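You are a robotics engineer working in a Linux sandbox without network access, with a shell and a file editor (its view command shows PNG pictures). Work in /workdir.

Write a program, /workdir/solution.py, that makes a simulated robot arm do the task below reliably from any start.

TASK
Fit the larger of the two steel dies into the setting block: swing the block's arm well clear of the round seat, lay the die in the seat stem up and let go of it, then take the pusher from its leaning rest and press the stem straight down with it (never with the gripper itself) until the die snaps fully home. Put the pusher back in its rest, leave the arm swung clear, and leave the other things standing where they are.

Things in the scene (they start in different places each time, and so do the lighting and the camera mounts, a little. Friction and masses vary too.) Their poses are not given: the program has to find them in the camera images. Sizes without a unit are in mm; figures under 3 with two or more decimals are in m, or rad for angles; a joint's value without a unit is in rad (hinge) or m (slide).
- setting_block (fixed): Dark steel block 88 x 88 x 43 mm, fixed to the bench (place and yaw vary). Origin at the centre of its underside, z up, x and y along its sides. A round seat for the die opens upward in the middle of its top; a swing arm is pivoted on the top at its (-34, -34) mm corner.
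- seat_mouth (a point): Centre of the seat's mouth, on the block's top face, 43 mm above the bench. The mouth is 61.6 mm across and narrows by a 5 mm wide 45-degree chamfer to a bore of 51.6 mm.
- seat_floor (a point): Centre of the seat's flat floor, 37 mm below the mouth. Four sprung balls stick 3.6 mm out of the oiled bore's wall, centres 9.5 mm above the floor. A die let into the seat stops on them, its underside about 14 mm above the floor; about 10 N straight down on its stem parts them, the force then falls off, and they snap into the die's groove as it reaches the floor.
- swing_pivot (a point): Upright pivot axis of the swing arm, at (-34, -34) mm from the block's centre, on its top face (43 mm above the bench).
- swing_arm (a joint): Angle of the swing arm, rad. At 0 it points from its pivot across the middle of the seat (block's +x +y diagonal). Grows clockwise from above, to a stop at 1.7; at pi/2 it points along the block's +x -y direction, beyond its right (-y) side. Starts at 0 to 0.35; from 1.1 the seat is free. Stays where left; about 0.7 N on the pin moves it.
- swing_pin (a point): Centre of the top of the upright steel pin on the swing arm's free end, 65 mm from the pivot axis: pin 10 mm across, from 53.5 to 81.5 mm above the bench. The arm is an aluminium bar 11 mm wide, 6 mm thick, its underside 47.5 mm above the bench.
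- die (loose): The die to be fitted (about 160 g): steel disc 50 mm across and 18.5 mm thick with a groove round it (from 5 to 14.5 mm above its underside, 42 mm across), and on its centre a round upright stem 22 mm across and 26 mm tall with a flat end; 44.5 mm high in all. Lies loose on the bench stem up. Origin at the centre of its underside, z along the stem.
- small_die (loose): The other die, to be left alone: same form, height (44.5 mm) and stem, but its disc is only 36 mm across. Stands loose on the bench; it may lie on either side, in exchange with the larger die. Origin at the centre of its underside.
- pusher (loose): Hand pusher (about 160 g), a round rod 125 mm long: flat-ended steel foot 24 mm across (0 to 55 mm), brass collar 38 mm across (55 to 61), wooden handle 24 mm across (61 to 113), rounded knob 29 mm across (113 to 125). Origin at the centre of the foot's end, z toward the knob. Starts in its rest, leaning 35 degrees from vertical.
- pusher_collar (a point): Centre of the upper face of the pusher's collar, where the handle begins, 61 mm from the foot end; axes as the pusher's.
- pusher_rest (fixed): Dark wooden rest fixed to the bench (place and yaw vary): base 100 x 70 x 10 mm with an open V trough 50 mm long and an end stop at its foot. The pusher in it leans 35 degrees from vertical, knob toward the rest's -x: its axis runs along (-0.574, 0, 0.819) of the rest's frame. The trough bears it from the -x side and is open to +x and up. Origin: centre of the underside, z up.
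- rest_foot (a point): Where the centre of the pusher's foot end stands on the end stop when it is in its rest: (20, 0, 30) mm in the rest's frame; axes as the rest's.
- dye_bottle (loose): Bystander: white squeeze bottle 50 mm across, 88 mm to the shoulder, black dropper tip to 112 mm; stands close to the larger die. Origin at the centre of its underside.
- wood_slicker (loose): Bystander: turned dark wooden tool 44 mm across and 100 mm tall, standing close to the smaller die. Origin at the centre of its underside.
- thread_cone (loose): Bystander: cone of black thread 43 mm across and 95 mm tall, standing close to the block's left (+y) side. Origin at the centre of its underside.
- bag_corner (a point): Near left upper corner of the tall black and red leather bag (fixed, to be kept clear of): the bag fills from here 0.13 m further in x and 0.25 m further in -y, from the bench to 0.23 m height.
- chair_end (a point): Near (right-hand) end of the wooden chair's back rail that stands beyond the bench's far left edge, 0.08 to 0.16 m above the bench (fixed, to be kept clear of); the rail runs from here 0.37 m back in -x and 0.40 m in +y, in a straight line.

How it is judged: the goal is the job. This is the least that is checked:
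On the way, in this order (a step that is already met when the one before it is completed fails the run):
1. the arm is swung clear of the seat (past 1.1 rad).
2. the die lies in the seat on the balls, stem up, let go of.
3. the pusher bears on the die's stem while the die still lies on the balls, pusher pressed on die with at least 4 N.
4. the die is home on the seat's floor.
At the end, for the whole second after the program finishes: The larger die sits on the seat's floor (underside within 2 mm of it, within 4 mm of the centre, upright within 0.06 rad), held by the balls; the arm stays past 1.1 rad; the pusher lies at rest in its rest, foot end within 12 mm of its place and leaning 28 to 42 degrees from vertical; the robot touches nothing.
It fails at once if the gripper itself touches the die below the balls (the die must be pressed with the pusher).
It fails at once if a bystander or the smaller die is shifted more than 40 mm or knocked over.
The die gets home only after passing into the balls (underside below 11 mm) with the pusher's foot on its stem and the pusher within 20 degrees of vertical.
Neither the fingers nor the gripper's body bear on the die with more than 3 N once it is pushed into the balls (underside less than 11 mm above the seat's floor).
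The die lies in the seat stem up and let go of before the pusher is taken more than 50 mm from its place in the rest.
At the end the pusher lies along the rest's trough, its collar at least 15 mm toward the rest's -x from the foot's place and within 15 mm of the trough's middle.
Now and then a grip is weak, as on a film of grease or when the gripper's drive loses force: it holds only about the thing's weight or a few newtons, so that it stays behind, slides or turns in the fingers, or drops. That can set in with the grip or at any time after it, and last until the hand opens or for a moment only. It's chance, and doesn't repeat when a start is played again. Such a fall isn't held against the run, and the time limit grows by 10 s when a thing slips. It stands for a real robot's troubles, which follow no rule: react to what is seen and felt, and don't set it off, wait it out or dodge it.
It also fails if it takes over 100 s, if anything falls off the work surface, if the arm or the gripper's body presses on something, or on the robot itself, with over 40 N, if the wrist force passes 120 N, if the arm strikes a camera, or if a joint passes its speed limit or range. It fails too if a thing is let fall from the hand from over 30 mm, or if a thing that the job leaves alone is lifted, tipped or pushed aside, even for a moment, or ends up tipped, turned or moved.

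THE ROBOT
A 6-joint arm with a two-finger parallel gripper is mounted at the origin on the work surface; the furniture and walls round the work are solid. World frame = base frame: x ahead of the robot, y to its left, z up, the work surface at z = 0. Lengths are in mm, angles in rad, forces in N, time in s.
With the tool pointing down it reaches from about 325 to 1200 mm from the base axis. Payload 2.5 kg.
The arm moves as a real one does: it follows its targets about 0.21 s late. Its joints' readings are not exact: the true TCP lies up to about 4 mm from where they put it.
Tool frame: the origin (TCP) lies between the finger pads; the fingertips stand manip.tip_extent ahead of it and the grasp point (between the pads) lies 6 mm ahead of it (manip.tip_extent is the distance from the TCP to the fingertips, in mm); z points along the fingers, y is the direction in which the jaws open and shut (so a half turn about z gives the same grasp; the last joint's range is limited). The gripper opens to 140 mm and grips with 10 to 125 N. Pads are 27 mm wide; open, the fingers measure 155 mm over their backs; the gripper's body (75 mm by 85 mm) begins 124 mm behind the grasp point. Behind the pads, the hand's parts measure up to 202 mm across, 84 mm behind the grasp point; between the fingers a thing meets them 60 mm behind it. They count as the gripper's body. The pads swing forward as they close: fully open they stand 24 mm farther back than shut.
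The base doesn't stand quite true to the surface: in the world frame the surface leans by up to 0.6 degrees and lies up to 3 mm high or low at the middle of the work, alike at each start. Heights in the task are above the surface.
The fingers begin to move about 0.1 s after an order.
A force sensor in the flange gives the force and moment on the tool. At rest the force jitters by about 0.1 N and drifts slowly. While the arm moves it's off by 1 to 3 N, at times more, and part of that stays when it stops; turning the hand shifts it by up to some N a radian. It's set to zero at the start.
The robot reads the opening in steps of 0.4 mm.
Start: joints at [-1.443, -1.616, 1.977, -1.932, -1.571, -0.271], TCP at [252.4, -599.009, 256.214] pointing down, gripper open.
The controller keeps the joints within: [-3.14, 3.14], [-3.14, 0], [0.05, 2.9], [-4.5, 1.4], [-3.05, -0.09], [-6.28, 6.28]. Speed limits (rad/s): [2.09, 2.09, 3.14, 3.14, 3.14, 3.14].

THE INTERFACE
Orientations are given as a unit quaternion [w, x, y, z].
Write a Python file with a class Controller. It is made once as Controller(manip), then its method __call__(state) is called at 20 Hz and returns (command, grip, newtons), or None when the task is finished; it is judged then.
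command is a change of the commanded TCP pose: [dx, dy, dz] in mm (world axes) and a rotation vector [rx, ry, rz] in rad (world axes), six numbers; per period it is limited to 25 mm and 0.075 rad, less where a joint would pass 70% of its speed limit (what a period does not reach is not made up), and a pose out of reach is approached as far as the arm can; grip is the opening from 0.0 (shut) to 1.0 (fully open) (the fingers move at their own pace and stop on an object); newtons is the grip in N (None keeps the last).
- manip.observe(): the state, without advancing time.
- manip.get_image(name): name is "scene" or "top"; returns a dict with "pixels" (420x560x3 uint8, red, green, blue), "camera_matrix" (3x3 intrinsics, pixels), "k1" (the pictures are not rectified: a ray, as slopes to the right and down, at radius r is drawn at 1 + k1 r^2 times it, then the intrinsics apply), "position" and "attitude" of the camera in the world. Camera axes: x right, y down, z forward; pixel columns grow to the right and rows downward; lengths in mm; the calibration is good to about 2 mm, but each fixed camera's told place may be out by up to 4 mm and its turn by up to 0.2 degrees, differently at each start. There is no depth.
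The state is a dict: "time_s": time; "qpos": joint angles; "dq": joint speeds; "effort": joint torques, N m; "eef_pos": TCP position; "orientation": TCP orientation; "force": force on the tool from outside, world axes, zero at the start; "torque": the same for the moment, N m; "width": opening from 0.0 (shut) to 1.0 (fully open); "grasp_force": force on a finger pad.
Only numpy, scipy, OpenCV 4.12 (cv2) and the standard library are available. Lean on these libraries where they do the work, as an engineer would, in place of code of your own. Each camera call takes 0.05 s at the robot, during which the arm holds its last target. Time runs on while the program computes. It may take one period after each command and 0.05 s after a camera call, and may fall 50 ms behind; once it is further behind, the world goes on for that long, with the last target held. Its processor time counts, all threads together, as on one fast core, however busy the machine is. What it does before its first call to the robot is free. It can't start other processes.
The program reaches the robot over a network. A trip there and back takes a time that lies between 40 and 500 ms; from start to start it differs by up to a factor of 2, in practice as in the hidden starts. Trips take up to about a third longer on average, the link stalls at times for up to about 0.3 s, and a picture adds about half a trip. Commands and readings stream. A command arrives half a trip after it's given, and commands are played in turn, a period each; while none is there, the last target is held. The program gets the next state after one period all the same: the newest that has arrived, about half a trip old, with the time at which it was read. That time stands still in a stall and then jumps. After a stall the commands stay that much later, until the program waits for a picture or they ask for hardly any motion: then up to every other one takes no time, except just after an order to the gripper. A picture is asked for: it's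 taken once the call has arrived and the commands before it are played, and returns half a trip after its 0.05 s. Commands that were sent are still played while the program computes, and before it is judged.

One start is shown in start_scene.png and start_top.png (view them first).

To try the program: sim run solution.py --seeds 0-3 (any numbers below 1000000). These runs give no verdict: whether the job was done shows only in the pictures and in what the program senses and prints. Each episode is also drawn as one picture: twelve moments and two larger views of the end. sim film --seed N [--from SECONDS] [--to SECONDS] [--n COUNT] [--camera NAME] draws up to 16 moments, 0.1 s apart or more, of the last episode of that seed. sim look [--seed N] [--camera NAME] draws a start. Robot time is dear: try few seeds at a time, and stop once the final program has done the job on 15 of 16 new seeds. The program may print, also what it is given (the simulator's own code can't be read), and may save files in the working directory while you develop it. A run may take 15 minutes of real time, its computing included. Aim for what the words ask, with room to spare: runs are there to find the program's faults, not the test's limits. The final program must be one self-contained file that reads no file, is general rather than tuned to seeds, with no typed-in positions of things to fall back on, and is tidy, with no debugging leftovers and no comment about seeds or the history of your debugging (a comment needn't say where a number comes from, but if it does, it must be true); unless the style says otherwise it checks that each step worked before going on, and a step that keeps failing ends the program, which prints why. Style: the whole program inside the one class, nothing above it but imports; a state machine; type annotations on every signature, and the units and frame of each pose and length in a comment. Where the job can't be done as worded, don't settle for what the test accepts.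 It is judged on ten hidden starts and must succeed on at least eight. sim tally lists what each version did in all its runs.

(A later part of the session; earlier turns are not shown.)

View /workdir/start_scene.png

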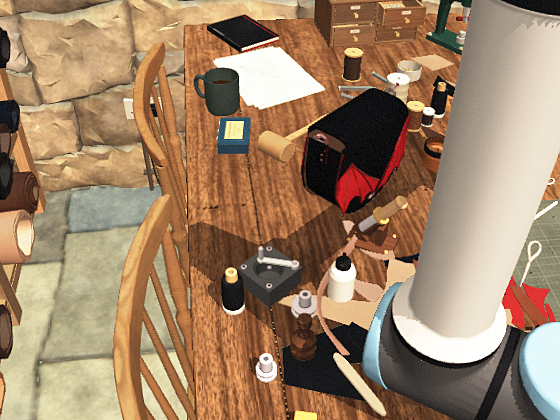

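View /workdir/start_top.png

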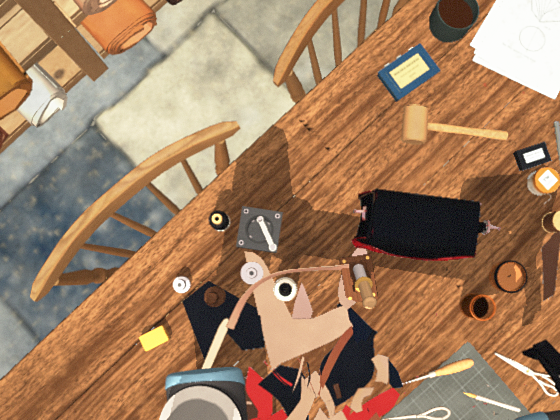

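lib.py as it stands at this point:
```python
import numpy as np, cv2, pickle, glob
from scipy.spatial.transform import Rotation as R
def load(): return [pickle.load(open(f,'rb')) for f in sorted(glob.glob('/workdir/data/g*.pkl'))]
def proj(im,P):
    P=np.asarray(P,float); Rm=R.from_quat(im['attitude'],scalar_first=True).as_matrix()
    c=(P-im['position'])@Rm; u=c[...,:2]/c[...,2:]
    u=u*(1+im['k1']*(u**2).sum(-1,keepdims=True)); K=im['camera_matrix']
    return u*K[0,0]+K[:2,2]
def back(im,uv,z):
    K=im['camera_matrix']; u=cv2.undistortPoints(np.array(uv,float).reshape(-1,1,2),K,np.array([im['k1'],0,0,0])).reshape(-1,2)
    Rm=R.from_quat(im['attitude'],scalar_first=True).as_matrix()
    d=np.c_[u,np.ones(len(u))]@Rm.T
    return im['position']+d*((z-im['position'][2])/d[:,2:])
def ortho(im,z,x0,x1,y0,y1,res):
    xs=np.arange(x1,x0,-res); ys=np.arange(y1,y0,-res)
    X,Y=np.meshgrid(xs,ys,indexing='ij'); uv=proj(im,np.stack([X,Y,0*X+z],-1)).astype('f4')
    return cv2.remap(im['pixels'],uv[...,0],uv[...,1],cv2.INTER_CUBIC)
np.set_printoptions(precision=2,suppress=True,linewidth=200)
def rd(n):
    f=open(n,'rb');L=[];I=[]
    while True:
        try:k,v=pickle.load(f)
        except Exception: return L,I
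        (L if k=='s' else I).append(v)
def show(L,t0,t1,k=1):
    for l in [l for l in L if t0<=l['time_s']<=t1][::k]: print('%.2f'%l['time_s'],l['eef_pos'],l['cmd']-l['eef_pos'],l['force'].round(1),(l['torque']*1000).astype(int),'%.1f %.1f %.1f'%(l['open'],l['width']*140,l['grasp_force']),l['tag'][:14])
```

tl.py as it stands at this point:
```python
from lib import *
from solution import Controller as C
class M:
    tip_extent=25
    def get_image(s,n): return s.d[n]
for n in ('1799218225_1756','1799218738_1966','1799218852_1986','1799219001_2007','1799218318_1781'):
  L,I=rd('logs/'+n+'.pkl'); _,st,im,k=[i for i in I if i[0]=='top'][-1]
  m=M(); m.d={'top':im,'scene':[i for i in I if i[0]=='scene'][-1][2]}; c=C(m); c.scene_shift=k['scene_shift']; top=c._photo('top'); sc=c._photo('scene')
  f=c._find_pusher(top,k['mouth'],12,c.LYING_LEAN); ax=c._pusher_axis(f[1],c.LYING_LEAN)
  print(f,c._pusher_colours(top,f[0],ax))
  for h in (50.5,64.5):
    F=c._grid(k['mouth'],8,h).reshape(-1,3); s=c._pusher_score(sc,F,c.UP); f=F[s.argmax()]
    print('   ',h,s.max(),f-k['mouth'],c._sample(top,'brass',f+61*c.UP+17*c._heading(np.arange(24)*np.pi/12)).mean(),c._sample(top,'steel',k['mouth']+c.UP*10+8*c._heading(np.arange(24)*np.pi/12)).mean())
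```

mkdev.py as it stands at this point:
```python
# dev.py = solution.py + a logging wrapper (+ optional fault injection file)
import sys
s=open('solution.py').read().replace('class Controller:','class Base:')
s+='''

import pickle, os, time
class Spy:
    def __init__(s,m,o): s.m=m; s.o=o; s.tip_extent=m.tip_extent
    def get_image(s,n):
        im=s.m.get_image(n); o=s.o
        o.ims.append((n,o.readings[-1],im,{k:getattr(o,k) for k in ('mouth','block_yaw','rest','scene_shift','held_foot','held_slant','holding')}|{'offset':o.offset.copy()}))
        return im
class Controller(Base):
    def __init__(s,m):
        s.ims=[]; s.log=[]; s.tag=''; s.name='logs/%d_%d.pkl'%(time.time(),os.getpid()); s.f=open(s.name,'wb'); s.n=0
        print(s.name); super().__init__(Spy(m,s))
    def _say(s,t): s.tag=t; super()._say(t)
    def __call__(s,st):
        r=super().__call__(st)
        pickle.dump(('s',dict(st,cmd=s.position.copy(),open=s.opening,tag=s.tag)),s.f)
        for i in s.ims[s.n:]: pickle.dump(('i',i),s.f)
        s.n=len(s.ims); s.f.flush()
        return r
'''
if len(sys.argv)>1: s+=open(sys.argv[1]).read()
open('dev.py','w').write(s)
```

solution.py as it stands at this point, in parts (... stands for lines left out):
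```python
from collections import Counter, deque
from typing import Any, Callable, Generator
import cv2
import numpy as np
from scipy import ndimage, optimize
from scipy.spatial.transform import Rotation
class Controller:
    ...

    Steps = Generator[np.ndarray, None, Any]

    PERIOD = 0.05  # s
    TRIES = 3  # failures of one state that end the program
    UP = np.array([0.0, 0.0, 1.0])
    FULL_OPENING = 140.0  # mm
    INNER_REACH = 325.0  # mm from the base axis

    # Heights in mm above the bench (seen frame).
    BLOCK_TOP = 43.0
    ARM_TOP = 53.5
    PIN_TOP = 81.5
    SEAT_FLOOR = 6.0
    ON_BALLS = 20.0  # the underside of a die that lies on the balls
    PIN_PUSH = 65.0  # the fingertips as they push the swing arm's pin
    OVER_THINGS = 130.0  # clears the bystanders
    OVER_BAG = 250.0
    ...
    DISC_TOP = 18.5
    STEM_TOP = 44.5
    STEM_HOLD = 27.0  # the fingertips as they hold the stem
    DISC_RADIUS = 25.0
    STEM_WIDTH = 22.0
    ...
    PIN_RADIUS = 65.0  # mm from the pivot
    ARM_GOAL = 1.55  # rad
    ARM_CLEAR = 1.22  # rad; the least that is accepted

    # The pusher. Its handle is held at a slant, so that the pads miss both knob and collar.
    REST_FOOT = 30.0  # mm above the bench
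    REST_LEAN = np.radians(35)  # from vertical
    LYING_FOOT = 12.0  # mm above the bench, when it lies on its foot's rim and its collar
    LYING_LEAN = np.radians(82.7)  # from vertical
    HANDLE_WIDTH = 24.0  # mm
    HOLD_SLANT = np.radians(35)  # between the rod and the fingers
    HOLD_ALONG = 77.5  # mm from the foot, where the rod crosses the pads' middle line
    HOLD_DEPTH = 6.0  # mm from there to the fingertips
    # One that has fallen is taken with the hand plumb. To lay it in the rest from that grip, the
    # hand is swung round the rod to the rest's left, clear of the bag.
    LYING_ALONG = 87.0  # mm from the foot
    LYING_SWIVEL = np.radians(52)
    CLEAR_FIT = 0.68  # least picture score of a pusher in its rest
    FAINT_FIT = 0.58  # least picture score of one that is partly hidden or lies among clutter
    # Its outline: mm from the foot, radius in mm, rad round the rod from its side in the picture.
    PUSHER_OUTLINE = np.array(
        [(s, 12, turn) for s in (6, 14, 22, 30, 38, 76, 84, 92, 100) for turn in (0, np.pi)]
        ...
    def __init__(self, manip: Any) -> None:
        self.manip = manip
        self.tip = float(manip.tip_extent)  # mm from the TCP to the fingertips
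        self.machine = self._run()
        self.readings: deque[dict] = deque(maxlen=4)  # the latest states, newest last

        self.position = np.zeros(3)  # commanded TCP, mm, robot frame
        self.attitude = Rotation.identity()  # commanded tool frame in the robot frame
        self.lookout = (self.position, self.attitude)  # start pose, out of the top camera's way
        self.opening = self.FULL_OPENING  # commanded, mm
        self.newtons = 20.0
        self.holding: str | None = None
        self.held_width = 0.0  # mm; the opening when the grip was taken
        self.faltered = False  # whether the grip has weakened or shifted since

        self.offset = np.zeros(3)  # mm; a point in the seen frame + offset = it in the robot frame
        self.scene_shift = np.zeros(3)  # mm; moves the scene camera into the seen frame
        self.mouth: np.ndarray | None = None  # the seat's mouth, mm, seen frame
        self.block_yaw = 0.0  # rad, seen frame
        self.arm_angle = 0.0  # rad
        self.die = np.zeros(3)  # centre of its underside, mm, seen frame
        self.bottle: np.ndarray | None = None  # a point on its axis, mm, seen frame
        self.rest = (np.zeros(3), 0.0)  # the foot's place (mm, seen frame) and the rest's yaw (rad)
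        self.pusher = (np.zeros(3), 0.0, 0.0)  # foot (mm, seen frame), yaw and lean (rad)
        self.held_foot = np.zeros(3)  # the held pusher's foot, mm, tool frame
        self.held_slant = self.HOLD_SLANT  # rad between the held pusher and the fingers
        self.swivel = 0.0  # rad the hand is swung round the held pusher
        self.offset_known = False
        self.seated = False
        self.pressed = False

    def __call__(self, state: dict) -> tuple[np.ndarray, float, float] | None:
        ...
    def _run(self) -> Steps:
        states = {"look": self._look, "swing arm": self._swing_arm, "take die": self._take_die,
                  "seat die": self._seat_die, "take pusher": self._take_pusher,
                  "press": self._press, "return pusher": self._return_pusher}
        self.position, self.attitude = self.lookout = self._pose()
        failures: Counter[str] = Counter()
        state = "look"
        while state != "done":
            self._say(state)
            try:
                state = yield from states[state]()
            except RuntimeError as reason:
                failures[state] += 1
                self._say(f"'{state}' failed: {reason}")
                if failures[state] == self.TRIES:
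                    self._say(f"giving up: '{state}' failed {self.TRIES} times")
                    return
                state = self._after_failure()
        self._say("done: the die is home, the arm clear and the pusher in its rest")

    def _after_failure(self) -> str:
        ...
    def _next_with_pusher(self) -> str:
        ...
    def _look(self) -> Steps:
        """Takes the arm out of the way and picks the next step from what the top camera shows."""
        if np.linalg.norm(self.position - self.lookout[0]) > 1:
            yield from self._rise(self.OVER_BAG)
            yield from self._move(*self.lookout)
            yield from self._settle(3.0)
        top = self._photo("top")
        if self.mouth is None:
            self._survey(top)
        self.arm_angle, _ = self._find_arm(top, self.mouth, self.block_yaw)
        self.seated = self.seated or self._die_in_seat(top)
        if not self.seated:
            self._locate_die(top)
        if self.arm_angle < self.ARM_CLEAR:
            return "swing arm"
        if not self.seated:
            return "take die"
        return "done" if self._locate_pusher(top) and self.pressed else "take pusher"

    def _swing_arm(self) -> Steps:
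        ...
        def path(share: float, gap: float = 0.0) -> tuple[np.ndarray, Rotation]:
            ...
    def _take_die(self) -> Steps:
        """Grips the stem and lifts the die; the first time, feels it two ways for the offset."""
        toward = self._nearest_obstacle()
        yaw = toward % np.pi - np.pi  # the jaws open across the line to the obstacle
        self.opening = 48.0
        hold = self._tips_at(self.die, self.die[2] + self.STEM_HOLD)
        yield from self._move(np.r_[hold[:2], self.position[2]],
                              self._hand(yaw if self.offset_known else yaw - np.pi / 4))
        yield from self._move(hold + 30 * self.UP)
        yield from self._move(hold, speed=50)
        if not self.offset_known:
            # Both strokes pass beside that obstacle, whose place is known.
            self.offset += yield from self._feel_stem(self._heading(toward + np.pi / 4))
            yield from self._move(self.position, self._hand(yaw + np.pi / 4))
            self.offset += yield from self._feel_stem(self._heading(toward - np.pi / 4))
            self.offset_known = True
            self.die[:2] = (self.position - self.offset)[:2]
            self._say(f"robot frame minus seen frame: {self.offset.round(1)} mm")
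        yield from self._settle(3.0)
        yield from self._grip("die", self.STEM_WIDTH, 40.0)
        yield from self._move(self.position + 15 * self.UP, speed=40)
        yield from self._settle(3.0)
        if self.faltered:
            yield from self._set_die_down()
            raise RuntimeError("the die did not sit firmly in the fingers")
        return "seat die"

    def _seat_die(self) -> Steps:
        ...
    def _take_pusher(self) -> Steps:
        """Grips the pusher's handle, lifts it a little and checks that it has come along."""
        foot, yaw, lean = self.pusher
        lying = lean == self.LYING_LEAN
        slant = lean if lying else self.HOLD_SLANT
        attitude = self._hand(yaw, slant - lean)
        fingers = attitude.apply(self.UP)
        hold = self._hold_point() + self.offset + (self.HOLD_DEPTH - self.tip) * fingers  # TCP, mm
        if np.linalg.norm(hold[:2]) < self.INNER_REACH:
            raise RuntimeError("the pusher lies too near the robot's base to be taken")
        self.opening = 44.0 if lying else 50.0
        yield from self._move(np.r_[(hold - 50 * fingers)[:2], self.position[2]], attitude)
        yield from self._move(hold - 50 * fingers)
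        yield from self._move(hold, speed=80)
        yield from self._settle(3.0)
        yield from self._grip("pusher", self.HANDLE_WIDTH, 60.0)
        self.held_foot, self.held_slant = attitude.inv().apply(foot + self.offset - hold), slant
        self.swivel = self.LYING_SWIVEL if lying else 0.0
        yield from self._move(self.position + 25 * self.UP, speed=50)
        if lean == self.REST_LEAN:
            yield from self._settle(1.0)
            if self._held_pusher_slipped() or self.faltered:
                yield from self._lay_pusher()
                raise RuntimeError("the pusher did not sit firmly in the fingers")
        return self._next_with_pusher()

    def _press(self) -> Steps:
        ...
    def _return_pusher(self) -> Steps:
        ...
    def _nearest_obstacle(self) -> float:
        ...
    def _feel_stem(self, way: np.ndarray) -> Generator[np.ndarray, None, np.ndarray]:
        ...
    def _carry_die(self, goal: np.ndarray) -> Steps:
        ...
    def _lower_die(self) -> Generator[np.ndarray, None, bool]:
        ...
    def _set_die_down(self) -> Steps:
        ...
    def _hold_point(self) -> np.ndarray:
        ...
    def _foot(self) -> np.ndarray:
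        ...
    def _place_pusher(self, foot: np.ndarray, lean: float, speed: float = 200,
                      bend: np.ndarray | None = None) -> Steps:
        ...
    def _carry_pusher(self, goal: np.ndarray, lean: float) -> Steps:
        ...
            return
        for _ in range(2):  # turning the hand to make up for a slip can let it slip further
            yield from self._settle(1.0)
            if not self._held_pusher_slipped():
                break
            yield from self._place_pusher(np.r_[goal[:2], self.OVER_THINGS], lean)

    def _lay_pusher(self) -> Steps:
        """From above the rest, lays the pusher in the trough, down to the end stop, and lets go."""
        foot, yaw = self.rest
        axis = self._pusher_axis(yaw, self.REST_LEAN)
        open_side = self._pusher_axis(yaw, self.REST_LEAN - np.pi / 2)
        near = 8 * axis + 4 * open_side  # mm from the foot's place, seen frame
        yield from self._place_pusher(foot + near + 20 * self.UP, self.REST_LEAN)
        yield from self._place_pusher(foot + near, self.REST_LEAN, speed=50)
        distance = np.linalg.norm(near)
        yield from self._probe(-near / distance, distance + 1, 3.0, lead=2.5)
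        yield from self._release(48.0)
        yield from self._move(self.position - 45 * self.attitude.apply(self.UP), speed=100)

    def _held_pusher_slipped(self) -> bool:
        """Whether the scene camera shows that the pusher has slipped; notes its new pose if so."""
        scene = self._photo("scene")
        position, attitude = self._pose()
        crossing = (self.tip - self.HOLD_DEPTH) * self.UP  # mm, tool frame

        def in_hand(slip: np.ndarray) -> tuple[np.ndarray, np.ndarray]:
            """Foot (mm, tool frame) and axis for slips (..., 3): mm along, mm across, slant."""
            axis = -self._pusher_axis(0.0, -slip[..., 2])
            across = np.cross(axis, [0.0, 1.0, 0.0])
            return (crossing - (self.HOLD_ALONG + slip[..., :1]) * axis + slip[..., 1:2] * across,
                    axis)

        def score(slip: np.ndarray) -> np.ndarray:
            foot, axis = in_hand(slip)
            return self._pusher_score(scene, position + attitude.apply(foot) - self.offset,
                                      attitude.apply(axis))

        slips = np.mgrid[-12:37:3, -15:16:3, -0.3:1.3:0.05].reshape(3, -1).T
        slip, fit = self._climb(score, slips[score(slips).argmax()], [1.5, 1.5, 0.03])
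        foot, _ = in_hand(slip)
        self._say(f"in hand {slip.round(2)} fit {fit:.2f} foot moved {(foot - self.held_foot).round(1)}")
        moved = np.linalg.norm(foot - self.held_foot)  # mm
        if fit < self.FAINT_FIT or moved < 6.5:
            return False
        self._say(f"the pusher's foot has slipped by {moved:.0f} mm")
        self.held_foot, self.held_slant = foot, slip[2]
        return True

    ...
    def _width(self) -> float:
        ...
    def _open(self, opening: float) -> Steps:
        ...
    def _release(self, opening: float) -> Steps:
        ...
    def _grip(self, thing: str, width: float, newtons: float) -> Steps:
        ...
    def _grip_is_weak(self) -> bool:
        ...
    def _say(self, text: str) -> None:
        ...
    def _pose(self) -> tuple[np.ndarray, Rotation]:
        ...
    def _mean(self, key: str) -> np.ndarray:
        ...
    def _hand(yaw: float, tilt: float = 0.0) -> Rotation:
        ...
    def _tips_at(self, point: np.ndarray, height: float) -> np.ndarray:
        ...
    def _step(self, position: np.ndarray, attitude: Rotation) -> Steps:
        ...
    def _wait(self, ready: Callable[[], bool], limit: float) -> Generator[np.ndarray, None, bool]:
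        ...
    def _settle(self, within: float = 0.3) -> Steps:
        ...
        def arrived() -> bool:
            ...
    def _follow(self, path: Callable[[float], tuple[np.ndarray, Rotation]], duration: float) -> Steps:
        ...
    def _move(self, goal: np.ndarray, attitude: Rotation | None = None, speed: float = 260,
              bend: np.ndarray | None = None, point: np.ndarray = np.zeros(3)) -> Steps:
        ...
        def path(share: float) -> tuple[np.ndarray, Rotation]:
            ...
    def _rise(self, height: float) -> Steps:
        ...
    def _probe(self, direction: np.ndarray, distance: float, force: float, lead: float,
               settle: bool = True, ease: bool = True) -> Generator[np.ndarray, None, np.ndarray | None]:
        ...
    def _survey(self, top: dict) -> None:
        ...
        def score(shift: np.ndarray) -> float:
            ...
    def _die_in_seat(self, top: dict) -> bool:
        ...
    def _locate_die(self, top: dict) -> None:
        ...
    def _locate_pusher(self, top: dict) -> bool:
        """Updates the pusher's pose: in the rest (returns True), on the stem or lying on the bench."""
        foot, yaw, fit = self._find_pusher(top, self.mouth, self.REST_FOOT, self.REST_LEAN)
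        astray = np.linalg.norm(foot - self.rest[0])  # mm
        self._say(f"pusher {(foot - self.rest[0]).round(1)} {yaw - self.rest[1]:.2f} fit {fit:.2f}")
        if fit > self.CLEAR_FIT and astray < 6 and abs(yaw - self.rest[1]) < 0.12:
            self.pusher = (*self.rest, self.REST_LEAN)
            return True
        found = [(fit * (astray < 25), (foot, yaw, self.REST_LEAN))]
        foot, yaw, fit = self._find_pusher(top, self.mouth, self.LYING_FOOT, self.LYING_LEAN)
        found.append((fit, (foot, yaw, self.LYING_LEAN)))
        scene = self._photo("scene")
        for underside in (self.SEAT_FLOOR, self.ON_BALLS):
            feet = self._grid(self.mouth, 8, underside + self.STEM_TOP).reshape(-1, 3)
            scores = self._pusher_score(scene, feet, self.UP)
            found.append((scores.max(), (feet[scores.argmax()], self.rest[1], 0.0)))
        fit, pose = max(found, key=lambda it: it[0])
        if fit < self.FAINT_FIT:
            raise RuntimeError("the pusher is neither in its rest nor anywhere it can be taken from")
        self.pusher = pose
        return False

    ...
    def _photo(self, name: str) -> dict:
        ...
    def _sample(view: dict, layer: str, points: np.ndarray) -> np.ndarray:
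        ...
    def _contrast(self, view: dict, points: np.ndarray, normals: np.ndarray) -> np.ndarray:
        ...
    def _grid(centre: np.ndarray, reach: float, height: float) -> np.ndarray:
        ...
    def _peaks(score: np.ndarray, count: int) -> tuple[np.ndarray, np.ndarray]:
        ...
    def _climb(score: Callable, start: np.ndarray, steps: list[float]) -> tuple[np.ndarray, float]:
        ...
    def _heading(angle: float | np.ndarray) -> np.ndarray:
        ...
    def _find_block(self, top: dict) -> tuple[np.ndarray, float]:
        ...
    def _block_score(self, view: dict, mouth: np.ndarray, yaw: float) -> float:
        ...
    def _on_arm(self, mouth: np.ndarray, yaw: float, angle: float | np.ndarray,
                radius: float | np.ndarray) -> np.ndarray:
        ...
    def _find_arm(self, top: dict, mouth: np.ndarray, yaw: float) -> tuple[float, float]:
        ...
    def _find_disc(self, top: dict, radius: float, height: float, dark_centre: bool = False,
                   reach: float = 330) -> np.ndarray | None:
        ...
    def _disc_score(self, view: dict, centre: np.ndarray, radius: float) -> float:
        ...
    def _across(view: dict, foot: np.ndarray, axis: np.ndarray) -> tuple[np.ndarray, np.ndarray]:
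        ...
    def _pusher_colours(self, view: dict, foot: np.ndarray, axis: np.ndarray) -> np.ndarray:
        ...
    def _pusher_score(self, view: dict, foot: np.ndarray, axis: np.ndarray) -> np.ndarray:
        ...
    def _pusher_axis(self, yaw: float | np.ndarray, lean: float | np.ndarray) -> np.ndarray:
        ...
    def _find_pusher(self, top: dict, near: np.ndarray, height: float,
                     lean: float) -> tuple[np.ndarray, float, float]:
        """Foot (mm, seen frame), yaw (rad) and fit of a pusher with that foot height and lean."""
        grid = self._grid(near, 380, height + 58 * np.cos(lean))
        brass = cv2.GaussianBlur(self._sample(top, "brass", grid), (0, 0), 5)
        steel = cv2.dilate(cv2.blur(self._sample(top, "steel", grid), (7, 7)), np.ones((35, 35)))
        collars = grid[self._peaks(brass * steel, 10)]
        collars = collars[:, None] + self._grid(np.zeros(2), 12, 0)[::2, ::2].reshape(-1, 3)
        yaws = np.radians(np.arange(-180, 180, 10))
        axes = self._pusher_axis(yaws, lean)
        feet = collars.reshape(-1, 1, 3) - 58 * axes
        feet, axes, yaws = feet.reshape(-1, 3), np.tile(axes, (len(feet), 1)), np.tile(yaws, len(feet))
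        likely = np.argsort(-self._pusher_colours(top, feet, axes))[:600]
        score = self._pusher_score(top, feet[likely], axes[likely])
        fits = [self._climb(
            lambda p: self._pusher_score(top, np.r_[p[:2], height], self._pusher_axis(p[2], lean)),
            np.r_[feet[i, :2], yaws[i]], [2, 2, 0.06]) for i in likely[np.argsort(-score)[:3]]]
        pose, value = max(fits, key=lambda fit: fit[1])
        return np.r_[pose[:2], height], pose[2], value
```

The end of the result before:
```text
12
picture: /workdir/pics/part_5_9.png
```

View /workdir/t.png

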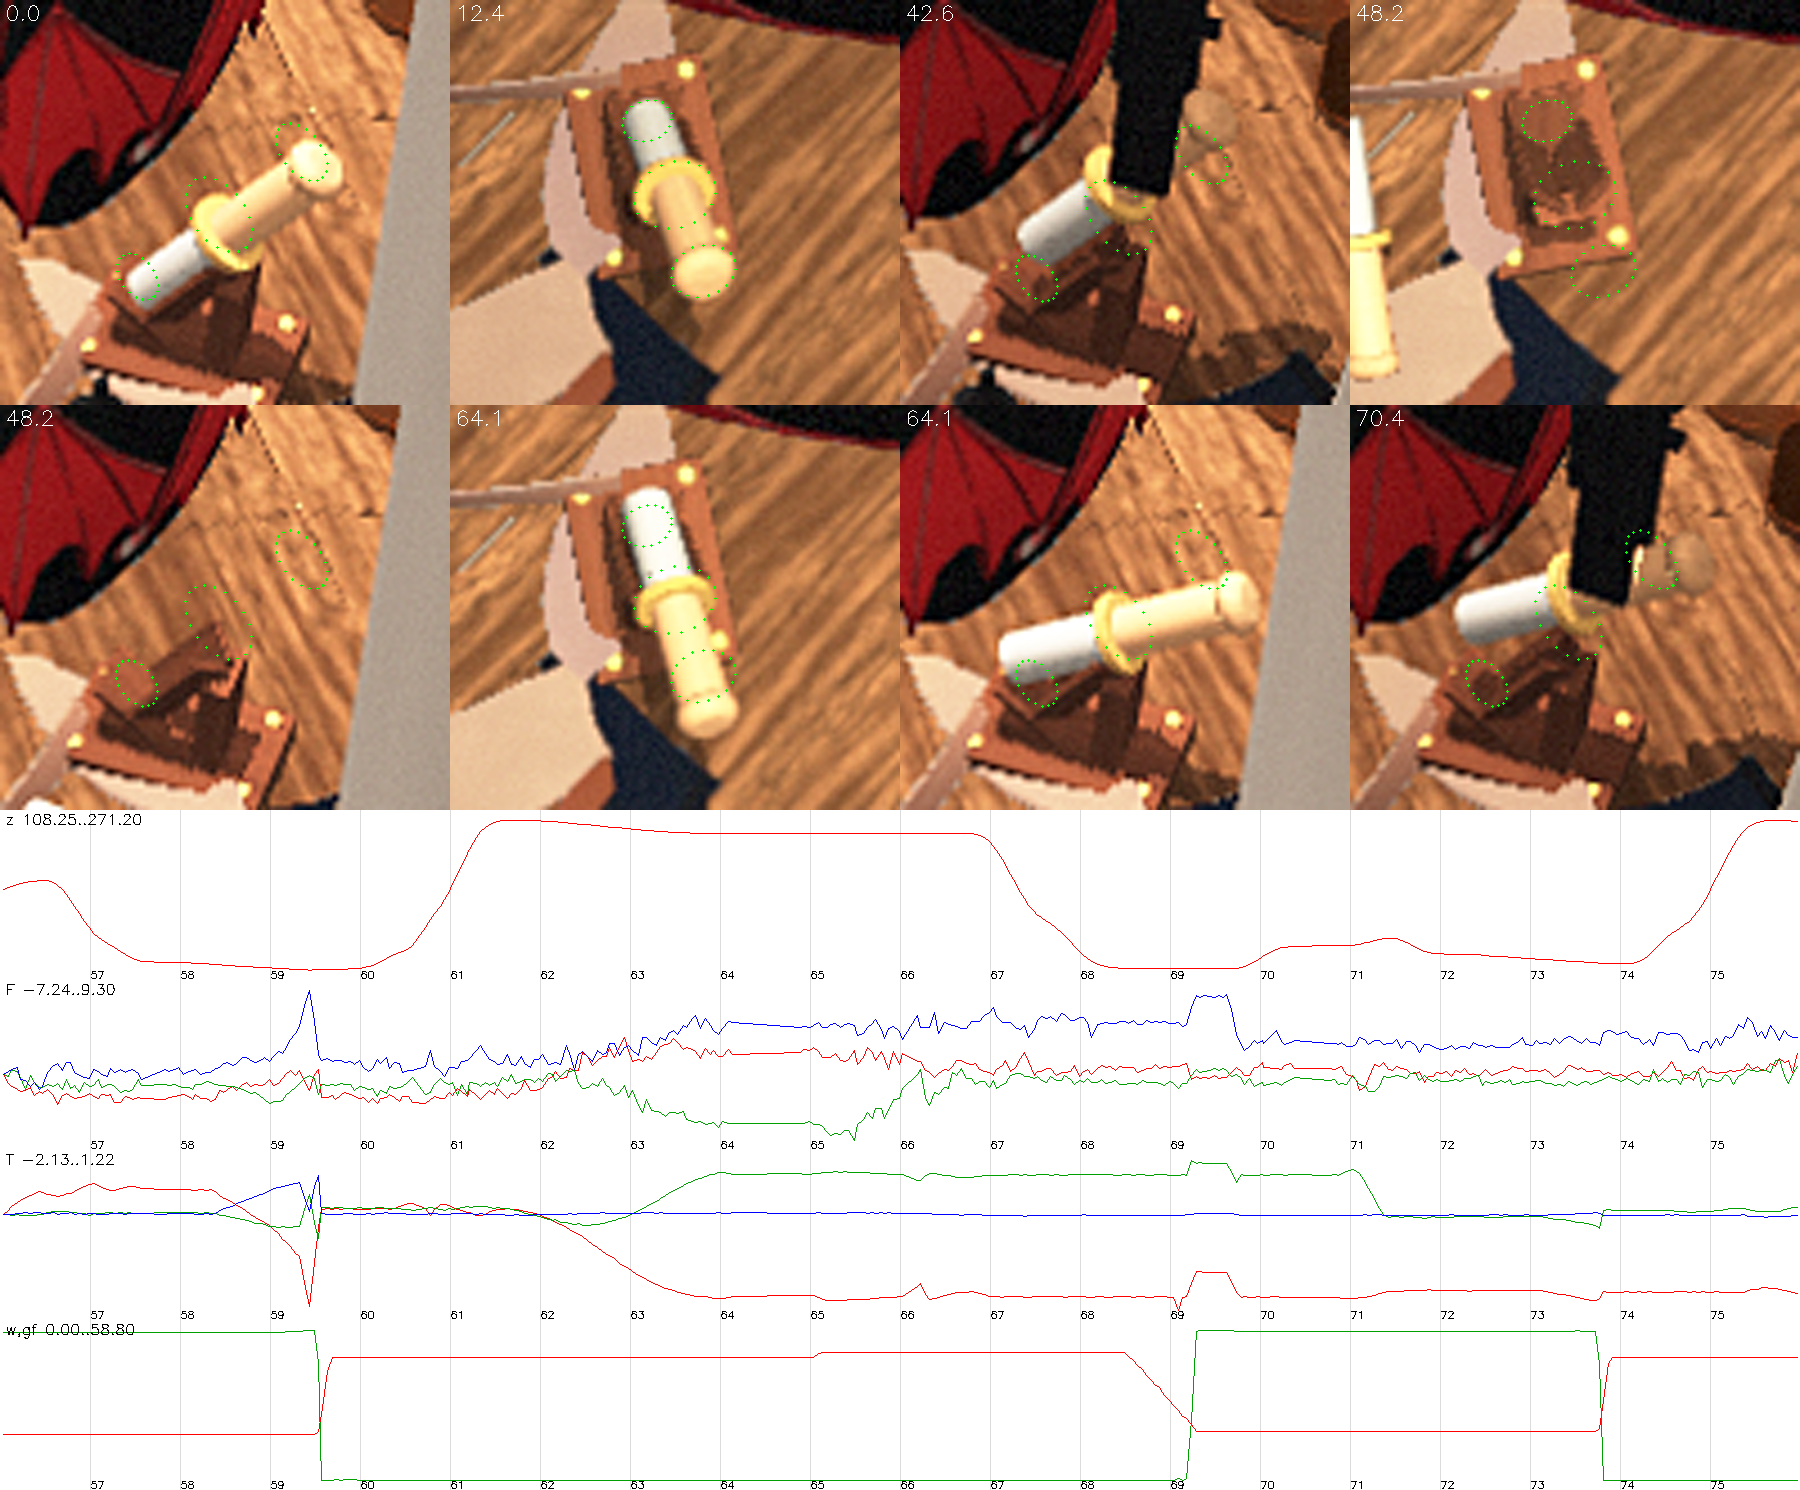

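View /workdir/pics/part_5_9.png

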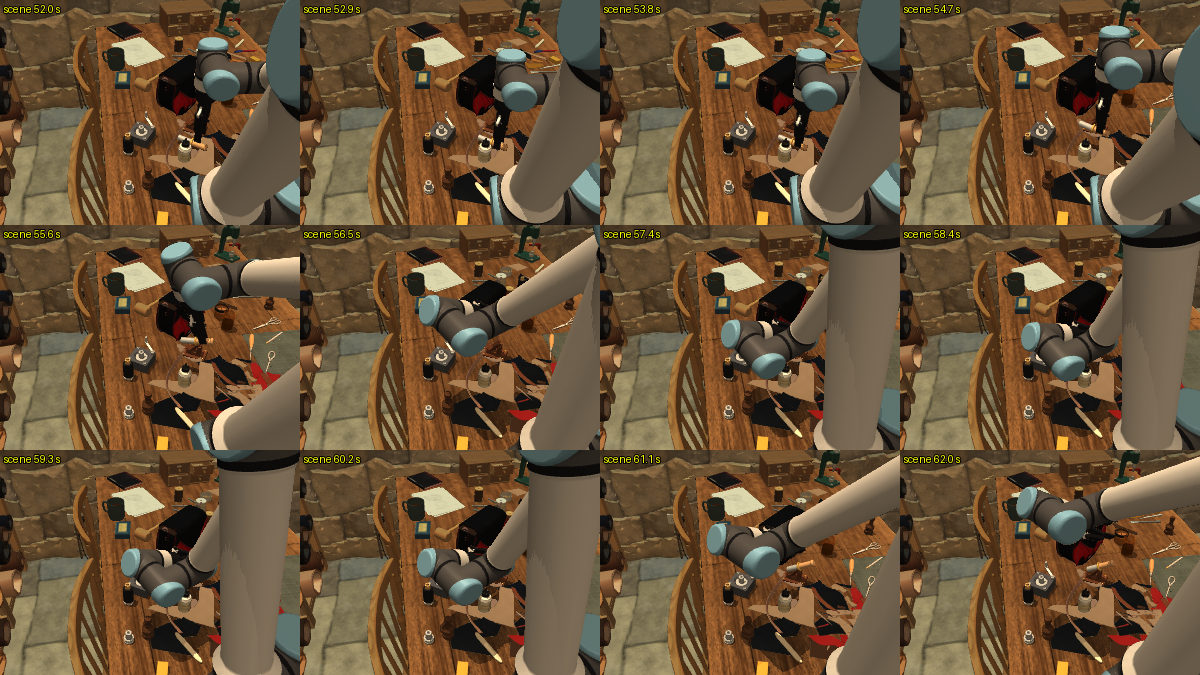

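```bash
cd /workdir; cat > tl.py <<'E'
from lib import *
from solution import Controller as C
class M:
    tip_extent=25
    def get_image(s,n): return s.d[n]
def fit(c,top,rest):
    foot,yaw=rest; col=foot+58*c._pusher_axis(yaw,c.REST_LEAN)
    def sc(p):
        a=c._pusher_axis(yaw+p[...,2],p[...,3]); return c._pusher_score(top,col+p[...,:3]*[1,1,0]-58*a,a)
    G=np.mgrid[-9:10:3,-9:10:3,-.1:.11:.1,.5:1.15:.05].reshape(4,-1).T
    return c._climb(sc,G[sc(G).argmax()],[1.5,1.5,.04,.03])
for n in sorted(glob.glob('logs/*')):
  L,I=rd(n); T=[i for i in I if i[0]=='top']; rest=T[-1][3]['rest']; o=''
  for _,st,im,k in T:
    if st['eef_pos'][1]>-550: continue
    m=M(); m.d={'top':im}; c=C(m); p,f=fit(c,c._photo('top'),rest); o+=' | %4.1f %4.1f %5.2f %4.1f f%.2f'%(*p[:3],np.degrees(p[3]),f)
  print(n[-8:-4],o)
for n in ('1799218738_1966','1799219001_2007','1799218225_1756'):
  L,I=rd('logs/'+n+'.pkl'); _,st,im,k=[i for i in I if i[0]=='top'][-1]
  m=M(); m.d={'top':im,'scene':[i for i in I if i[0]=='scene'][-1][2]}; c=C(m); c.scene_shift=k['scene_shift']; top=c._photo('top'); sc=c._photo('scene')
  f=c._find_pusher(top,k['mouth'],12,c.LYING_LEAN); col=f[0]+58*c._pusher_axis(f[1],c.LYING_LEAN)
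  print([(d,round(float(c._climb(lambda p:sum(c._pusher_score(v,np.r_[p[:2],19]-58*c._pusher_axis(p[2],np.radians(d)),c._pusher_axis(p[2],np.radians(d))) for v in (top,sc)),np.r_[col[:2],f[1]],[2,2,.04])[1]),2)) for d in (78,82.7,88,94,99)])
E
python3 tl.py
```

```text
1286  |  0.0  0.4  0.01 35.6 f0.92
1287  | -0.0 -0.0 -0.00 35.4 f0.98
1372  |  0.0  0.4  0.01 35.6 f0.92 | -0.2  0.2 -0.01 37.4 f0.90
1373  | -0.0 -0.0 -0.00 35.4 f0.98 | -0.0  0.0  0.00 35.4 f0.98
1454  | -0.1  0.0  0.00 35.5 f0.95 | -0.2  0.0 -0.00 35.5 f0.95
1455  | -0.0  0.1  0.01 35.2 f0.91 | -0.0  0.1  0.01 35.2 f0.91 | -0.4 -0.1  0.00 36.2 f0.90
1456  |  0.0  0.2  0.02 34.8 f0.95
1457  |  0.2 -0.1 -0.00 35.3 f0.96 | -0.9 -0.3 -0.01 40.9 f0.97
1494  | -0.1 -0.1  0.01 35.2 f0.92 | -0.3 -0.1  0.01 35.6 f0.92
1504  | -0.1  0.2  0.01 35.1 f0.96 | -0.3  0.0  0.02 35.8 f0.97
1512  | -0.1 -0.1  0.01 35.1 f0.92 | -0.2  0.0  0.00 35.7 f0.93
1521  | -0.1  0.2  0.01 34.9 f0.93 | -0.1  0.1 -0.00 35.0 f0.93
1737  | -0.4 -0.1  0.01 35.0 f0.91 | -0.2 -0.3  0.00 35.3 f0.91 | -0.3 -0.2  0.01 35.1 f0.91 | -0.4 -0.2  0.01 35.2 f0.91
1756  | -0.4 -0.3  0.00 35.0 f0.95 |  9.7  2.5 -0.13 52.9 f0.24 |  9.0  2.6 -0.12 55.4 f0.23 |  8.8  2.1 -0.13 54.3 f0.24
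1781  | -0.2 -0.1  0.00 35.7 f0.96 | -0.2 -0.1 -0.00 35.6 f0.97 | -1.2 -0.3 -0.01 40.0 f1.00
1806  | -0.4 -0.5  0.01 35.4 f0.92 | -0.4 -0.6  0.04 37.4 f0.94
1966  |  0.1  0.0 -0.00 34.9 f0.93 | -7.6 -1.0 -0.07 66.3 f0.20 | -8.1 -1.1 -0.05 68.2 f0.20 | -8.5 -1.7 -0.06 64.7 f0.19
1986  |  0.1  0.0  0.00 36.1 f0.96 |  0.1  0.0  0.00 36.2 f0.96 |  9.5  9.5  0.10 53.8 f0.16 |  9.4  9.4  0.10 53.9 f0.16 |  9.6  9.4  0.10 53.8 f0.17
2007  | -0.0  0.2 -0.00 35.7 f0.88 | -0.4  0.1 -0.02 38.5 f0.89 |  8.7 -8.4 -0.14 64.6 f0.21 |  8.7 -8.6 -0.13 65.1 f0.22 |  8.7 -8.6 -0.14 64.2 f0.22
2106  |  0.1  0.0 -0.00 34.9 f0.93 | -8.1 -1.2 -0.05 68.1 f0.20 | -3.4 -0.7  0.02 56.3 f0.87 | -1.4 -0.4  0.02 41.2 f0.95
2127  |  0.1  0.0  0.00 36.1 f0.96 | 10.0  9.1  0.12 53.7 f0.17 | -0.8 -0.6 -0.00 40.6 f0.99
[(78, 1.0), (82.7, 1.05), (88, 1.22), (94, 1.26), (99, 1.2)]
[(78, 1.02), (82.7, 1.06), (88, 1.17), (94, 1.21), (99, 1.13)]
[(78, 0.92), (82.7, 0.99), (88, 1.07), (94, 1.05), (99, 1.0)]
```

```bash
cd /workdir; python3 - <<'E'
exec(open('ed.py').read())
between("    LYING_FOOT =","    HANDLE_WIDTH",'''    MOST_LEAN = np.radians(39)  # the most that is accepted in the rest
    LYING_FOOT = 23.5  # mm above the bench, when it lies on its collar and knob
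    LYING_LEAN = np.radians(94.4)  # from vertical
    COLLAR = 58.0  # mm from the foot to the collar's middle
''')
rep('''    # One that has fallen is taken with the hand plumb. To lay it in the rest from that grip, the
    # hand is swung round the rod to the rest's left, clear of the bag.
''','''    # One that has fallen is taken with the hand nearly plumb. To lay it in the rest from that grip,
    # the hand is swung round the rod to the rest's left, clear of the bag.
    LYING_SLANT = np.radians(83)
''')
rep("slant = lean if lying else","slant = self.LYING_SLANT if lying else")
rep("if np.linalg.norm(hold[:2]) < self.INNER_REACH:","if np.linalg.norm((hold - 350 * fingers)[:2]) < self.INNER_REACH:")
rep("INNER_REACH = 325.0  # mm from the base axis","INNER_REACH = 300.0  # mm from the base axis to the wrist, which is 350 mm behind the TCP")
rep("        if lean == self.REST_LEAN:\n","        if lean > 0 and not lying:  # it came from the rest\n")
between("    def _lay_pusher","    def _held_pusher_slipped",'''    def _lay_pusher(self) -> Steps:
        """From above the rest, feels the pusher onto the end stop and into the trough, and lets go.

        Its weight acts close to the trough's upper end, and it rocks back over that end unless its
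        foot is right down. So it is laid a little too upright, foot first.
        """
        foot, yaw = self.rest
        lean = self.REST_LEAN - 0.025
        axis = self._pusher_axis(yaw, self.REST_LEAN)
        open_side = self._pusher_axis(yaw, self.REST_LEAN - np.pi / 2)
        near = foot + 7 * axis + 3.5 * open_side  # mm, seen frame
        yield from self._place_pusher(near + 20 * self.UP, lean)
        yield from self._place_pusher(near, lean, speed=50)
        yield from self._probe(-axis, 18, 2.5, lead=2.2)
        self._say(f"stop {np.array([axis, open_side]) @ (self._foot() - foot)}")
        yield from self._probe(-open_side, 9, 2.0, lead=1.8)
        self._say(f"trough {np.array([axis, open_side]) @ (self._foot() - foot)}")
        yield from self._probe(-axis, 4, 2.0, lead=1.0, settle=False, ease=False)
        self._say(f"stop {np.array([axis, open_side]) @ (self._foot() - foot)}")
        yield from self._release(48.0)
        yield from self._move(self.position - 45 * self.attitude.apply(self.UP), speed=100)

''')
between('        """Updates the pusher\'s pose: in the rest','        foot, yaw, fit = self._find_pusher(top, self.mouth, self.LYING_FOOT','''        """Updates the pusher's pose; returns whether it lies properly in its rest.

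        It may also be rocked back in the rest, lying on the bench, or standing on the stem.
        """
        foot, yaw = self.rest
        collar = foot + self.COLLAR * self._pusher_axis(yaw, self.REST_LEAN)  # mm, seen frame

        def in_rest(rocked: np.ndarray) -> tuple[np.ndarray, np.ndarray]:
            """Foot (mm, seen frame) and axis for (..., 4): the collar's shift in x and y, yaw, lean."""
            axis = self._pusher_axis(rocked[..., 2], rocked[..., 3])
            return collar + rocked[..., :3] * [1, 1, 0] - self.COLLAR * axis, axis

        tries = np.mgrid[-9:10:3, -9:10:3, yaw - 0.1:yaw + 0.11:0.1, 0.5:1.15:0.05].reshape(4, -1).T
        rocked, fit = self._climb(lambda p: self._pusher_score(top, *in_rest(p)),
                                  tries[self._pusher_score(top, *in_rest(tries)).argmax()],
                                  [1.5, 1.5, 0.04, 0.03])
        if fit > self.CLEAR_FIT:
            self.pusher = (in_rest(rocked)[0], rocked[2], rocked[3])
            self._say(f"the pusher leans {np.degrees(rocked[3]):.1f} degrees in its rest")
            return rocked[3] < self.MOST_LEAN and np.linalg.norm(self.pusher[0] - foot) < 7
''')
rep("        found.append((fit, (foot, yaw, self.LYING_LEAN)))","        found = [(fit, (foot, yaw, self.LYING_LEAN))]")
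rep("height + 58 * np.cos(lean)","height + self.COLLAR * np.cos(lean)"); rep("- 58 * axes","- self.COLLAR * axes")
between("        if np.linalg.norm(self.position - self.lookout[0])",'            yield from self._settle(3.0)','''        if np.linalg.norm(self.position - self.lookout) > 1:
            yield from self._rise(self.OVER_BAG)
            yield from self._move(self.lookout, self._hand(self.attitude.as_euler("ZYX")[0]))
''')
rep("self.lookout = (self.position, self.attitude)  # start pose, out of the top camera's way","self.lookout = np.zeros(3)  # the start TCP, out of the top camera's way; mm, robot frame")
rep("        self.position, self.attitude = self.lookout = self._pose()\n","        self.position, self.attitude = self._pose()\n        self.lookout = self.position\n")
rep('''        failures: Counter[str] = Counter()
        state = "look"
        while state != "done":
            self._say(state)
''','''        failures: Counter[str] = Counter()
        visits: Counter[str] = Counter()
        state = "look"
        while state != "done":
            visits[state] += 1
            if state != "look" and visits[state] > 2 * self.TRIES:
                self._say(f"giving up: '{state}' keeps having to be done again")
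                return
            self._say(state)
''')
save()
E
mk(){ sed "s/COND/$2/; s/left=N;/left=$3;/; s/OPEN/$4/" inj.txt > i.tmp; python3 mkdev.py i.tmp; mv dev.py $1.py; }
mk injE "s.holding=='pusher' and s.tag=='return pusher' and s.position[1]<-150" 6 34
mk injD "s.holding=='pusher' and s.tag=='press' and s.position[1]>-240" 1 24.5
python3 mkdev.py
sim run injE.py --seeds 11 >b.out;  sim run injD.py --seeds 8 >c.out; sim run dev.py --seeds 12-15 > d.out;  cat b.out c.out d.out | grep -v -E "s  (swing arm|take die|seat die)$"
```

```text
seed 11: ran (67.49 s, 0.65 s of it while the program computed)
  peaks (forces smoothed over 0.04 s; joint_speed as a share of its limit): {'wrist_N': 29.18, 'joint_speed': 0.62}
  printed:
    logs/1799219697_2233.pkl
      0.0 s  look
     12.0 s  the swing arm stands at 1.52 rad
     20.5 s  robot frame minus seen frame: [ 5.8 -1.1 -2.9] mm
     31.1 s  the die stops -0.5 mm off the balls' height, after giving way by [0. 0.] mm
     34.0 s  take pusher
     37.6 s  in hand [ 0.65 -1.2   0.62] fit 0.84 foot moved [-0.1 -0.   0.9]
     37.6 s  press
     40.6 s  in hand [ 5.23 -2.71  0.63] fit 0.87 foot moved [ 1.8 -0.   5.2]
     45.1 s  met the stem 69.2 mm above the bench and pressed 13.6 mm
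     45.4 s  return pusher
    INJECT 46.7083
     47.4 s  'return pusher' failed: the pusher slipped out of the fingers
     47.4 s  look
     49.8 s  take pusher
     55.3 s  return pusher
     61.0 s  stop [-1.76515085  3.30524268]
     61.9 s  trough [-1.43201829  1.60710228]
     62.2 s  stop [-1.7241466   1.59433677]
     63.0 s  look
     66.0 s  the pusher leans 38.6 degrees in its rest
     66.0 s  done: the die is home, the arm clear and the pusher in its rest
seed 11 drawn, picture: /workdir/pics/film_36_11.png
1 run
seed 8: ran (65.68 s, 0.84 s of it while the program computed)
  peaks (forces smoothed over 0.04 s; joint_speed as a share of its limit): {'wrist_N': 37.61, 'joint_speed': 0.54}
  printed:
    logs/1799219862_2254.pkl
      0.0 s  look
     12.9 s  the swing arm stands at 1.50 rad
     23.0 s  robot frame minus seen frame: [ 0.3 -1.9 -2.5] mm
     34.2 s  the die stops -0.3 mm off the balls' height, after giving way by [0. 0.] mm
     37.7 s  take pusher
     41.7 s  in hand [ 0.65 -4.27  0.61] fit 0.64 foot moved [-2.9  0.   2.8]
     41.7 s  press
    INJECT 43.1167
     44.9 s  in hand [ 5.14 -6.57  0.58] fit 0.80 foot moved [-4.7  0.   9.3]
     44.9 s  the pusher's foot has slipped by 10 mm
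     45.9 s  in hand [ 4.87 -6.52  0.59] fit 0.84 foot moved [ 0.5  0.  -0.6]
     51.5 s  met the stem 63.2 mm above the bench and pressed 13.7 mm
     51.8 s  return pusher
     54.6 s  in hand [ 3.17 -5.94  0.6 ] fit 0.72 foot moved [ 1.   0.  -2.9]
     58.4 s  stop [-3.13450574  3.27871039]
     60.4 s  trough [-2.84934832 -3.82463992]
     60.8 s  stop [-3.23406259 -3.79873131]
     61.6 s  look
     64.1 s  the pusher leans 36.6 degrees in its rest
     64.1 s  done: the die is home, the arm clear and the pusher in its rest
seed 8 drawn, picture: /workdir/pics/film_37_8.png
1 run
seed 12: ran (62.03 s, 0.72 s of it while the program computed)
  peaks (forces smoothed over 0.04 s; joint_speed as a share of its limit): {'wrist_N': 38.19, 'joint_speed': 0.47}
  printed:
    logs/1799220007_2280.pkl
      0.0 s  look
     12.1 s  the swing arm stands at 1.42 rad
     22.3 s  robot frame minus seen frame: [-1.2 -5.2 -2.5] mm
     32.8 s  the die stops 0.8 mm off the balls' height, after giving way by [0. 0.] mm
     37.2 s  take pusher
     41.0 s  in hand [ 1.17 -1.08  0.62] fit 0.68 foot moved [0.6 0.  1. ]
     41.0 s  press
     44.0 s  in hand [ 2.79 -3.4   0.64] fit 0.76 foot moved [0.7 0.  3. ]
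     49.0 s  met the stem 66.4 mm above the bench and pressed 13.8 mm
     49.4 s  return pusher
     52.1 s  in hand [ 2.25 -2.53  0.63] fit 0.82 foot moved [0.8 0.  2.2]
     55.3 s  stop [0.16493787 3.27981121]
     56.7 s  trough [ 0.48789557 -0.96186522]
     57.0 s  stop [ 0.14975007 -0.81337035]
     57.9 s  look
     60.5 s  the pusher leans 36.1 degrees in its rest
     60.5 s  done: the die is home, the arm clear and the pusher in its rest
seed 13: ran (60.87 s, 0.51 s of it while the program computed)
  peaks (forces smoothed over 0.04 s; joint_speed as a share of its limit): {'wrist_N': 32.1, 'joint_speed': 0.37}
  printed:
    logs/1799220007_2281.pkl
      0.0 s  look
     12.3 s  the swing arm stands at 1.46 rad
     20.9 s  robot frame minus seen frame: [-2.7 -2.1 -2.5] mm
     32.9 s  the die stops -0.4 mm off the balls' height, after giving way by [0. 0.] mm
     36.2 s  take pusher
     39.9 s  in hand [ 1.42 -2.84  0.63] fit 0.70 foot moved [-0.2 -0.   1.9]
     39.9 s  press
     43.3 s  in hand [ 3.08 -2.53  0.63] fit 0.66 foot moved [ 0.7 -0.   3.3]
     48.0 s  met the stem 66.8 mm above the bench and pressed 13.9 mm
     48.3 s  return pusher
     51.3 s  in hand [ 1.4  -3.03  0.63] fit 0.72 foot moved [-0.5 -0.   2.1]
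     54.3 s  stop [0.25364872 3.27577565]
     55.7 s  trough [ 0.65331143 -1.14157985]
     56.0 s  stop [ 0.21757795 -0.90783307]
     56.8 s  look
     59.3 s  the pusher leans 36.5 degrees in its rest
     59.3 s  done: the die is home, the arm clear and the pusher in its rest
seed 14: stopped at 120.01 s: out of time (120.01 s, 1.52 s of it while the program computed)
  peaks (forces smoothed over 0.04 s; joint_speed as a share of its limit): {'wrist_N': 37.1, 'joint_speed': 0.51}
  printed:
    logs/1799220007_2285.pkl
      0.0 s  look
     12.7 s  the swing arm stands at 1.40 rad
     23.5 s  robot frame minus seen frame: [ 0.6 -6.3 -2.7] mm
     36.2 s  the die stops 0.5 mm off the balls' height, after giving way by [ 0.5 -1.1] mm
     39.2 s  take pusher
     43.2 s  in hand [ 2.04 -1.9   0.63] fit 0.69 foot moved [0.6 0.  2.1]
     43.2 s  press
     46.5 s  in hand [ 2.02 -3.09  0.64] fit 0.76 foot moved [0.6 0.  2.1]
     51.8 s  met the stem 66.1 mm above the bench and pressed 13.8 mm
     52.2 s  return pusher
     54.9 s  in hand [ 1.92 -2.56  0.63] fit 0.73 foot moved [0.2 0.  2.2]
     58.3 s  stop [0.16034164 3.21937398]
     59.6 s  trough [0.43231322 0.15860033]
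     59.9 s  stop [0.14323273 0.05629128]
     60.8 s  look
     63.4 s  the pusher leans 39.4 degrees in its rest
     63.4 s  take pusher
     68.9 s  in hand [ 3.89 -4.09  0.67] fit 0.66 foot moved [2.9 0.  2.8]
     71.3 s  stop [2.84320489 3.29216977]
     72.6 s  trough [3.19642731 0.57762763]
     72.9 s  stop [3.03622815 0.53519889]
     73.8 s  'take pusher' failed: the pusher did not sit firmly in the fingers
     73.8 s  look
     76.4 s  the pusher leans 42.4 degrees in its rest
     76.4 s  take pusher
     82.2 s  in hand [ 1.17 -0.52  0.63] fit 0.65 foot moved [1.3 0.  0.5]
     82.2 s  return pusher
     84.1 s  in hand [ 2.   -1.21  0.63] fit 0.71 foot moved [1.4 0.  1.5]
     87.6 s  stop [-0.11290636  3.23128974]
     88.9 s  trough [ 0.17062835 -0.47187389]
     89.3 s  stop [-0.13363587 -0.51711938]
     90.2 s  look
     92.8 s  the pusher leans 39.6 degrees in its rest
     92.8 s  take pusher
     98.2 s  in hand [ 2.43 -0.26  0.59] fit 0.66 foot moved [-0.3  0.   3.2]
     98.2 s  return pusher
    100.1 s  in hand [ 2.6  -0.73  0.59] fit 0.71 foot moved [-0.5  0.   3.5]
    103.5 s  stop [0.77122305 3.22187249]
    104.7 s  trough [1.0905534  0.72376442]
    105.1 s  stop [0.78027115 0.40836794]
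    106.0 s  look
    108.6 s  the pusher leans 40.9 degrees in its rest
    108.6 s  take pusher
    114.0 s  in hand [ 2.1  -0.38  0.59] fit 0.66 foot moved [-0.8  0.   3.1]
    114.0 s  return pusher
    115.8 s  in hand [ 2.77 -0.85  0.59] fit 0.71 foot moved [-0.6  0.   3.8]
    119.1 s  stop [0.58581229 3.20062504]
seed 15: ran (63.23 s, 0.61 s of it while the program computed)
  peaks (forces smoothed over 0.04 s; joint_speed as a share of its limit): {'wrist_N': 36.07, 'joint_speed': 0.51}
  printed:
    logs/1799220007_2286.pkl
      0.0 s  look
     12.8 s  the swing arm stands at 1.44 rad
     22.6 s  robot frame minus seen frame: [ 1.2 -4.7 -2.8] mm
     34.1 s  the die stops -0.0 mm off the balls' height, after giving way by [0. 0.] mm
     37.7 s  take pusher
     41.5 s  in hand [ 2.27 -2.48  0.64] fit 0.67 foot moved [1.3 0.  1.9]
     41.5 s  press
     44.7 s  in hand [ 1.9  -3.1   0.63] fit 0.82 foot moved [0.1 0.  2.3]
     50.1 s  met the stem 65.9 mm above the bench and pressed 13.7 mm
     50.4 s  return pusher
     53.3 s  in hand [ 2.03 -2.26  0.63] fit 0.77 foot moved [0.9 0.  1.9]
     56.5 s  stop [0.06859349 3.27408374]
     58.0 s  trough [ 0.287279   -0.86853261]
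     58.3 s  stop [ 0.08434895 -0.90535899]
     59.1 s  look
     61.6 s  the pusher leans 37.7 degrees in its rest
     61.6 s  done: the die is home, the arm clear and the pusher in its rest
seed 12 drawn, picture: /workdir/pics/film_41_12.png
seed 13 drawn, picture: /workdir/pics/film_41_13.png
seed 14 drawn, picture: /workdir/pics/film_41_14.png
seed 15 drawn, picture: /workdir/pics/film_41_15.png
4 run
```

```bash
cd /workdir; cat > i.tmp <<'E'

_C=Controller
VAR=VARIANTS
class Controller(_C):
    def _held_pusher_slipped(s): return False
    def _run(s):
        s.position,s.attitude=s._pose(); s._survey(s._photo('top')); s.offset=np.array(OFFS)
        foot,yaw=s.rest; s.pressed=True
        axis=s._pusher_axis(yaw,s.REST_LEAN); n=s._pusher_axis(yaw,s.REST_LEAN-np.pi/2)
        for bias,slow,contact in VAR:
            yield from s._take_pusher()
            lean=s.REST_LEAN+np.radians(bias); near=foot+4*axis+2.5*n
            yield from s._place_pusher(near,lean,speed=50)
            yield from s._probe(-axis,18,2.5,lead=2.2)
            yield from s._probe(-n,9,2.0,lead=1.8)
            a=np.array([axis,n])@(s._foot()-foot)
            if contact: yield from s._probe(-axis,4,2.0,lead=1.0,settle=False,ease=False)
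            if slow:
                s.holding=None; s.newtons=10.; s.opening=20.
                while s.opening<27: s.opening+=.4; yield from s._step(s.position,s.attitude)
            yield from s._release(48.)
            yield from s._move(s.position+70*s.UP)
            yield from s._move(s.position+[-40,-190,0]); yield from s._settle(20)
            s._say(f'bias {bias} slow {slow} preload {contact} {a.round(1)}'); s._locate_pusher(s._photo('top'))
E
sed "s/VARIANTS/[(0.5,1,0),(0.5,0,0),(0.5,1,1),(-1.5,1,0),(0,1,0),(2,1,0),(0.5,1,0)]/; s/OFFS/[1.1,-7.4,-2.7]/" i.tmp > i2.tmp; python3 mkdev.py i2.tmp; mv dev.py lay.py; sim run lay.py --seeds 14
```

```text
seed 14: ran (76.7 s, 0.23 s of it while the program computed)
  peaks (forces smoothed over 0.04 s; joint_speed as a share of its limit): {'wrist_N': 43.08, 'joint_speed': 0.25}
  printed:
    logs/1799220341_2377.pkl
     12.2 s  bias 0.5 slow 1 preload 0 [0.5 1. ]
     12.2 s  the pusher leans 37.7 degrees in its rest
     22.0 s  bias 0.5 slow 0 preload 0 [0.8 1.2]
     22.0 s  the pusher leans 38.4 degrees in its rest
     32.7 s  bias 0.5 slow 1 preload 1 [0.6 1.5]
     32.7 s  the pusher leans 37.7 degrees in its rest
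     43.5 s  bias -1.5 slow 1 preload 0 [1.2 1.1]
     43.5 s  the pusher leans 38.2 degrees in its rest
     54.1 s  bias 0 slow 1 preload 0 [1.  0.8]
     54.1 s  the pusher leans 37.4 degrees in its rest
     64.7 s  bias 2 slow 1 preload 0 [0.8 1.8]
     64.7 s  the pusher leans 37.5 degrees in its rest
     75.1 s  bias 0.5 slow 1 preload 0 [0.7 1.5]
     75.1 s  the pusher leans 39.8 degrees in its rest
seed 14 drawn, picture: /workdir/pics/film_42_14.png
1 run
```

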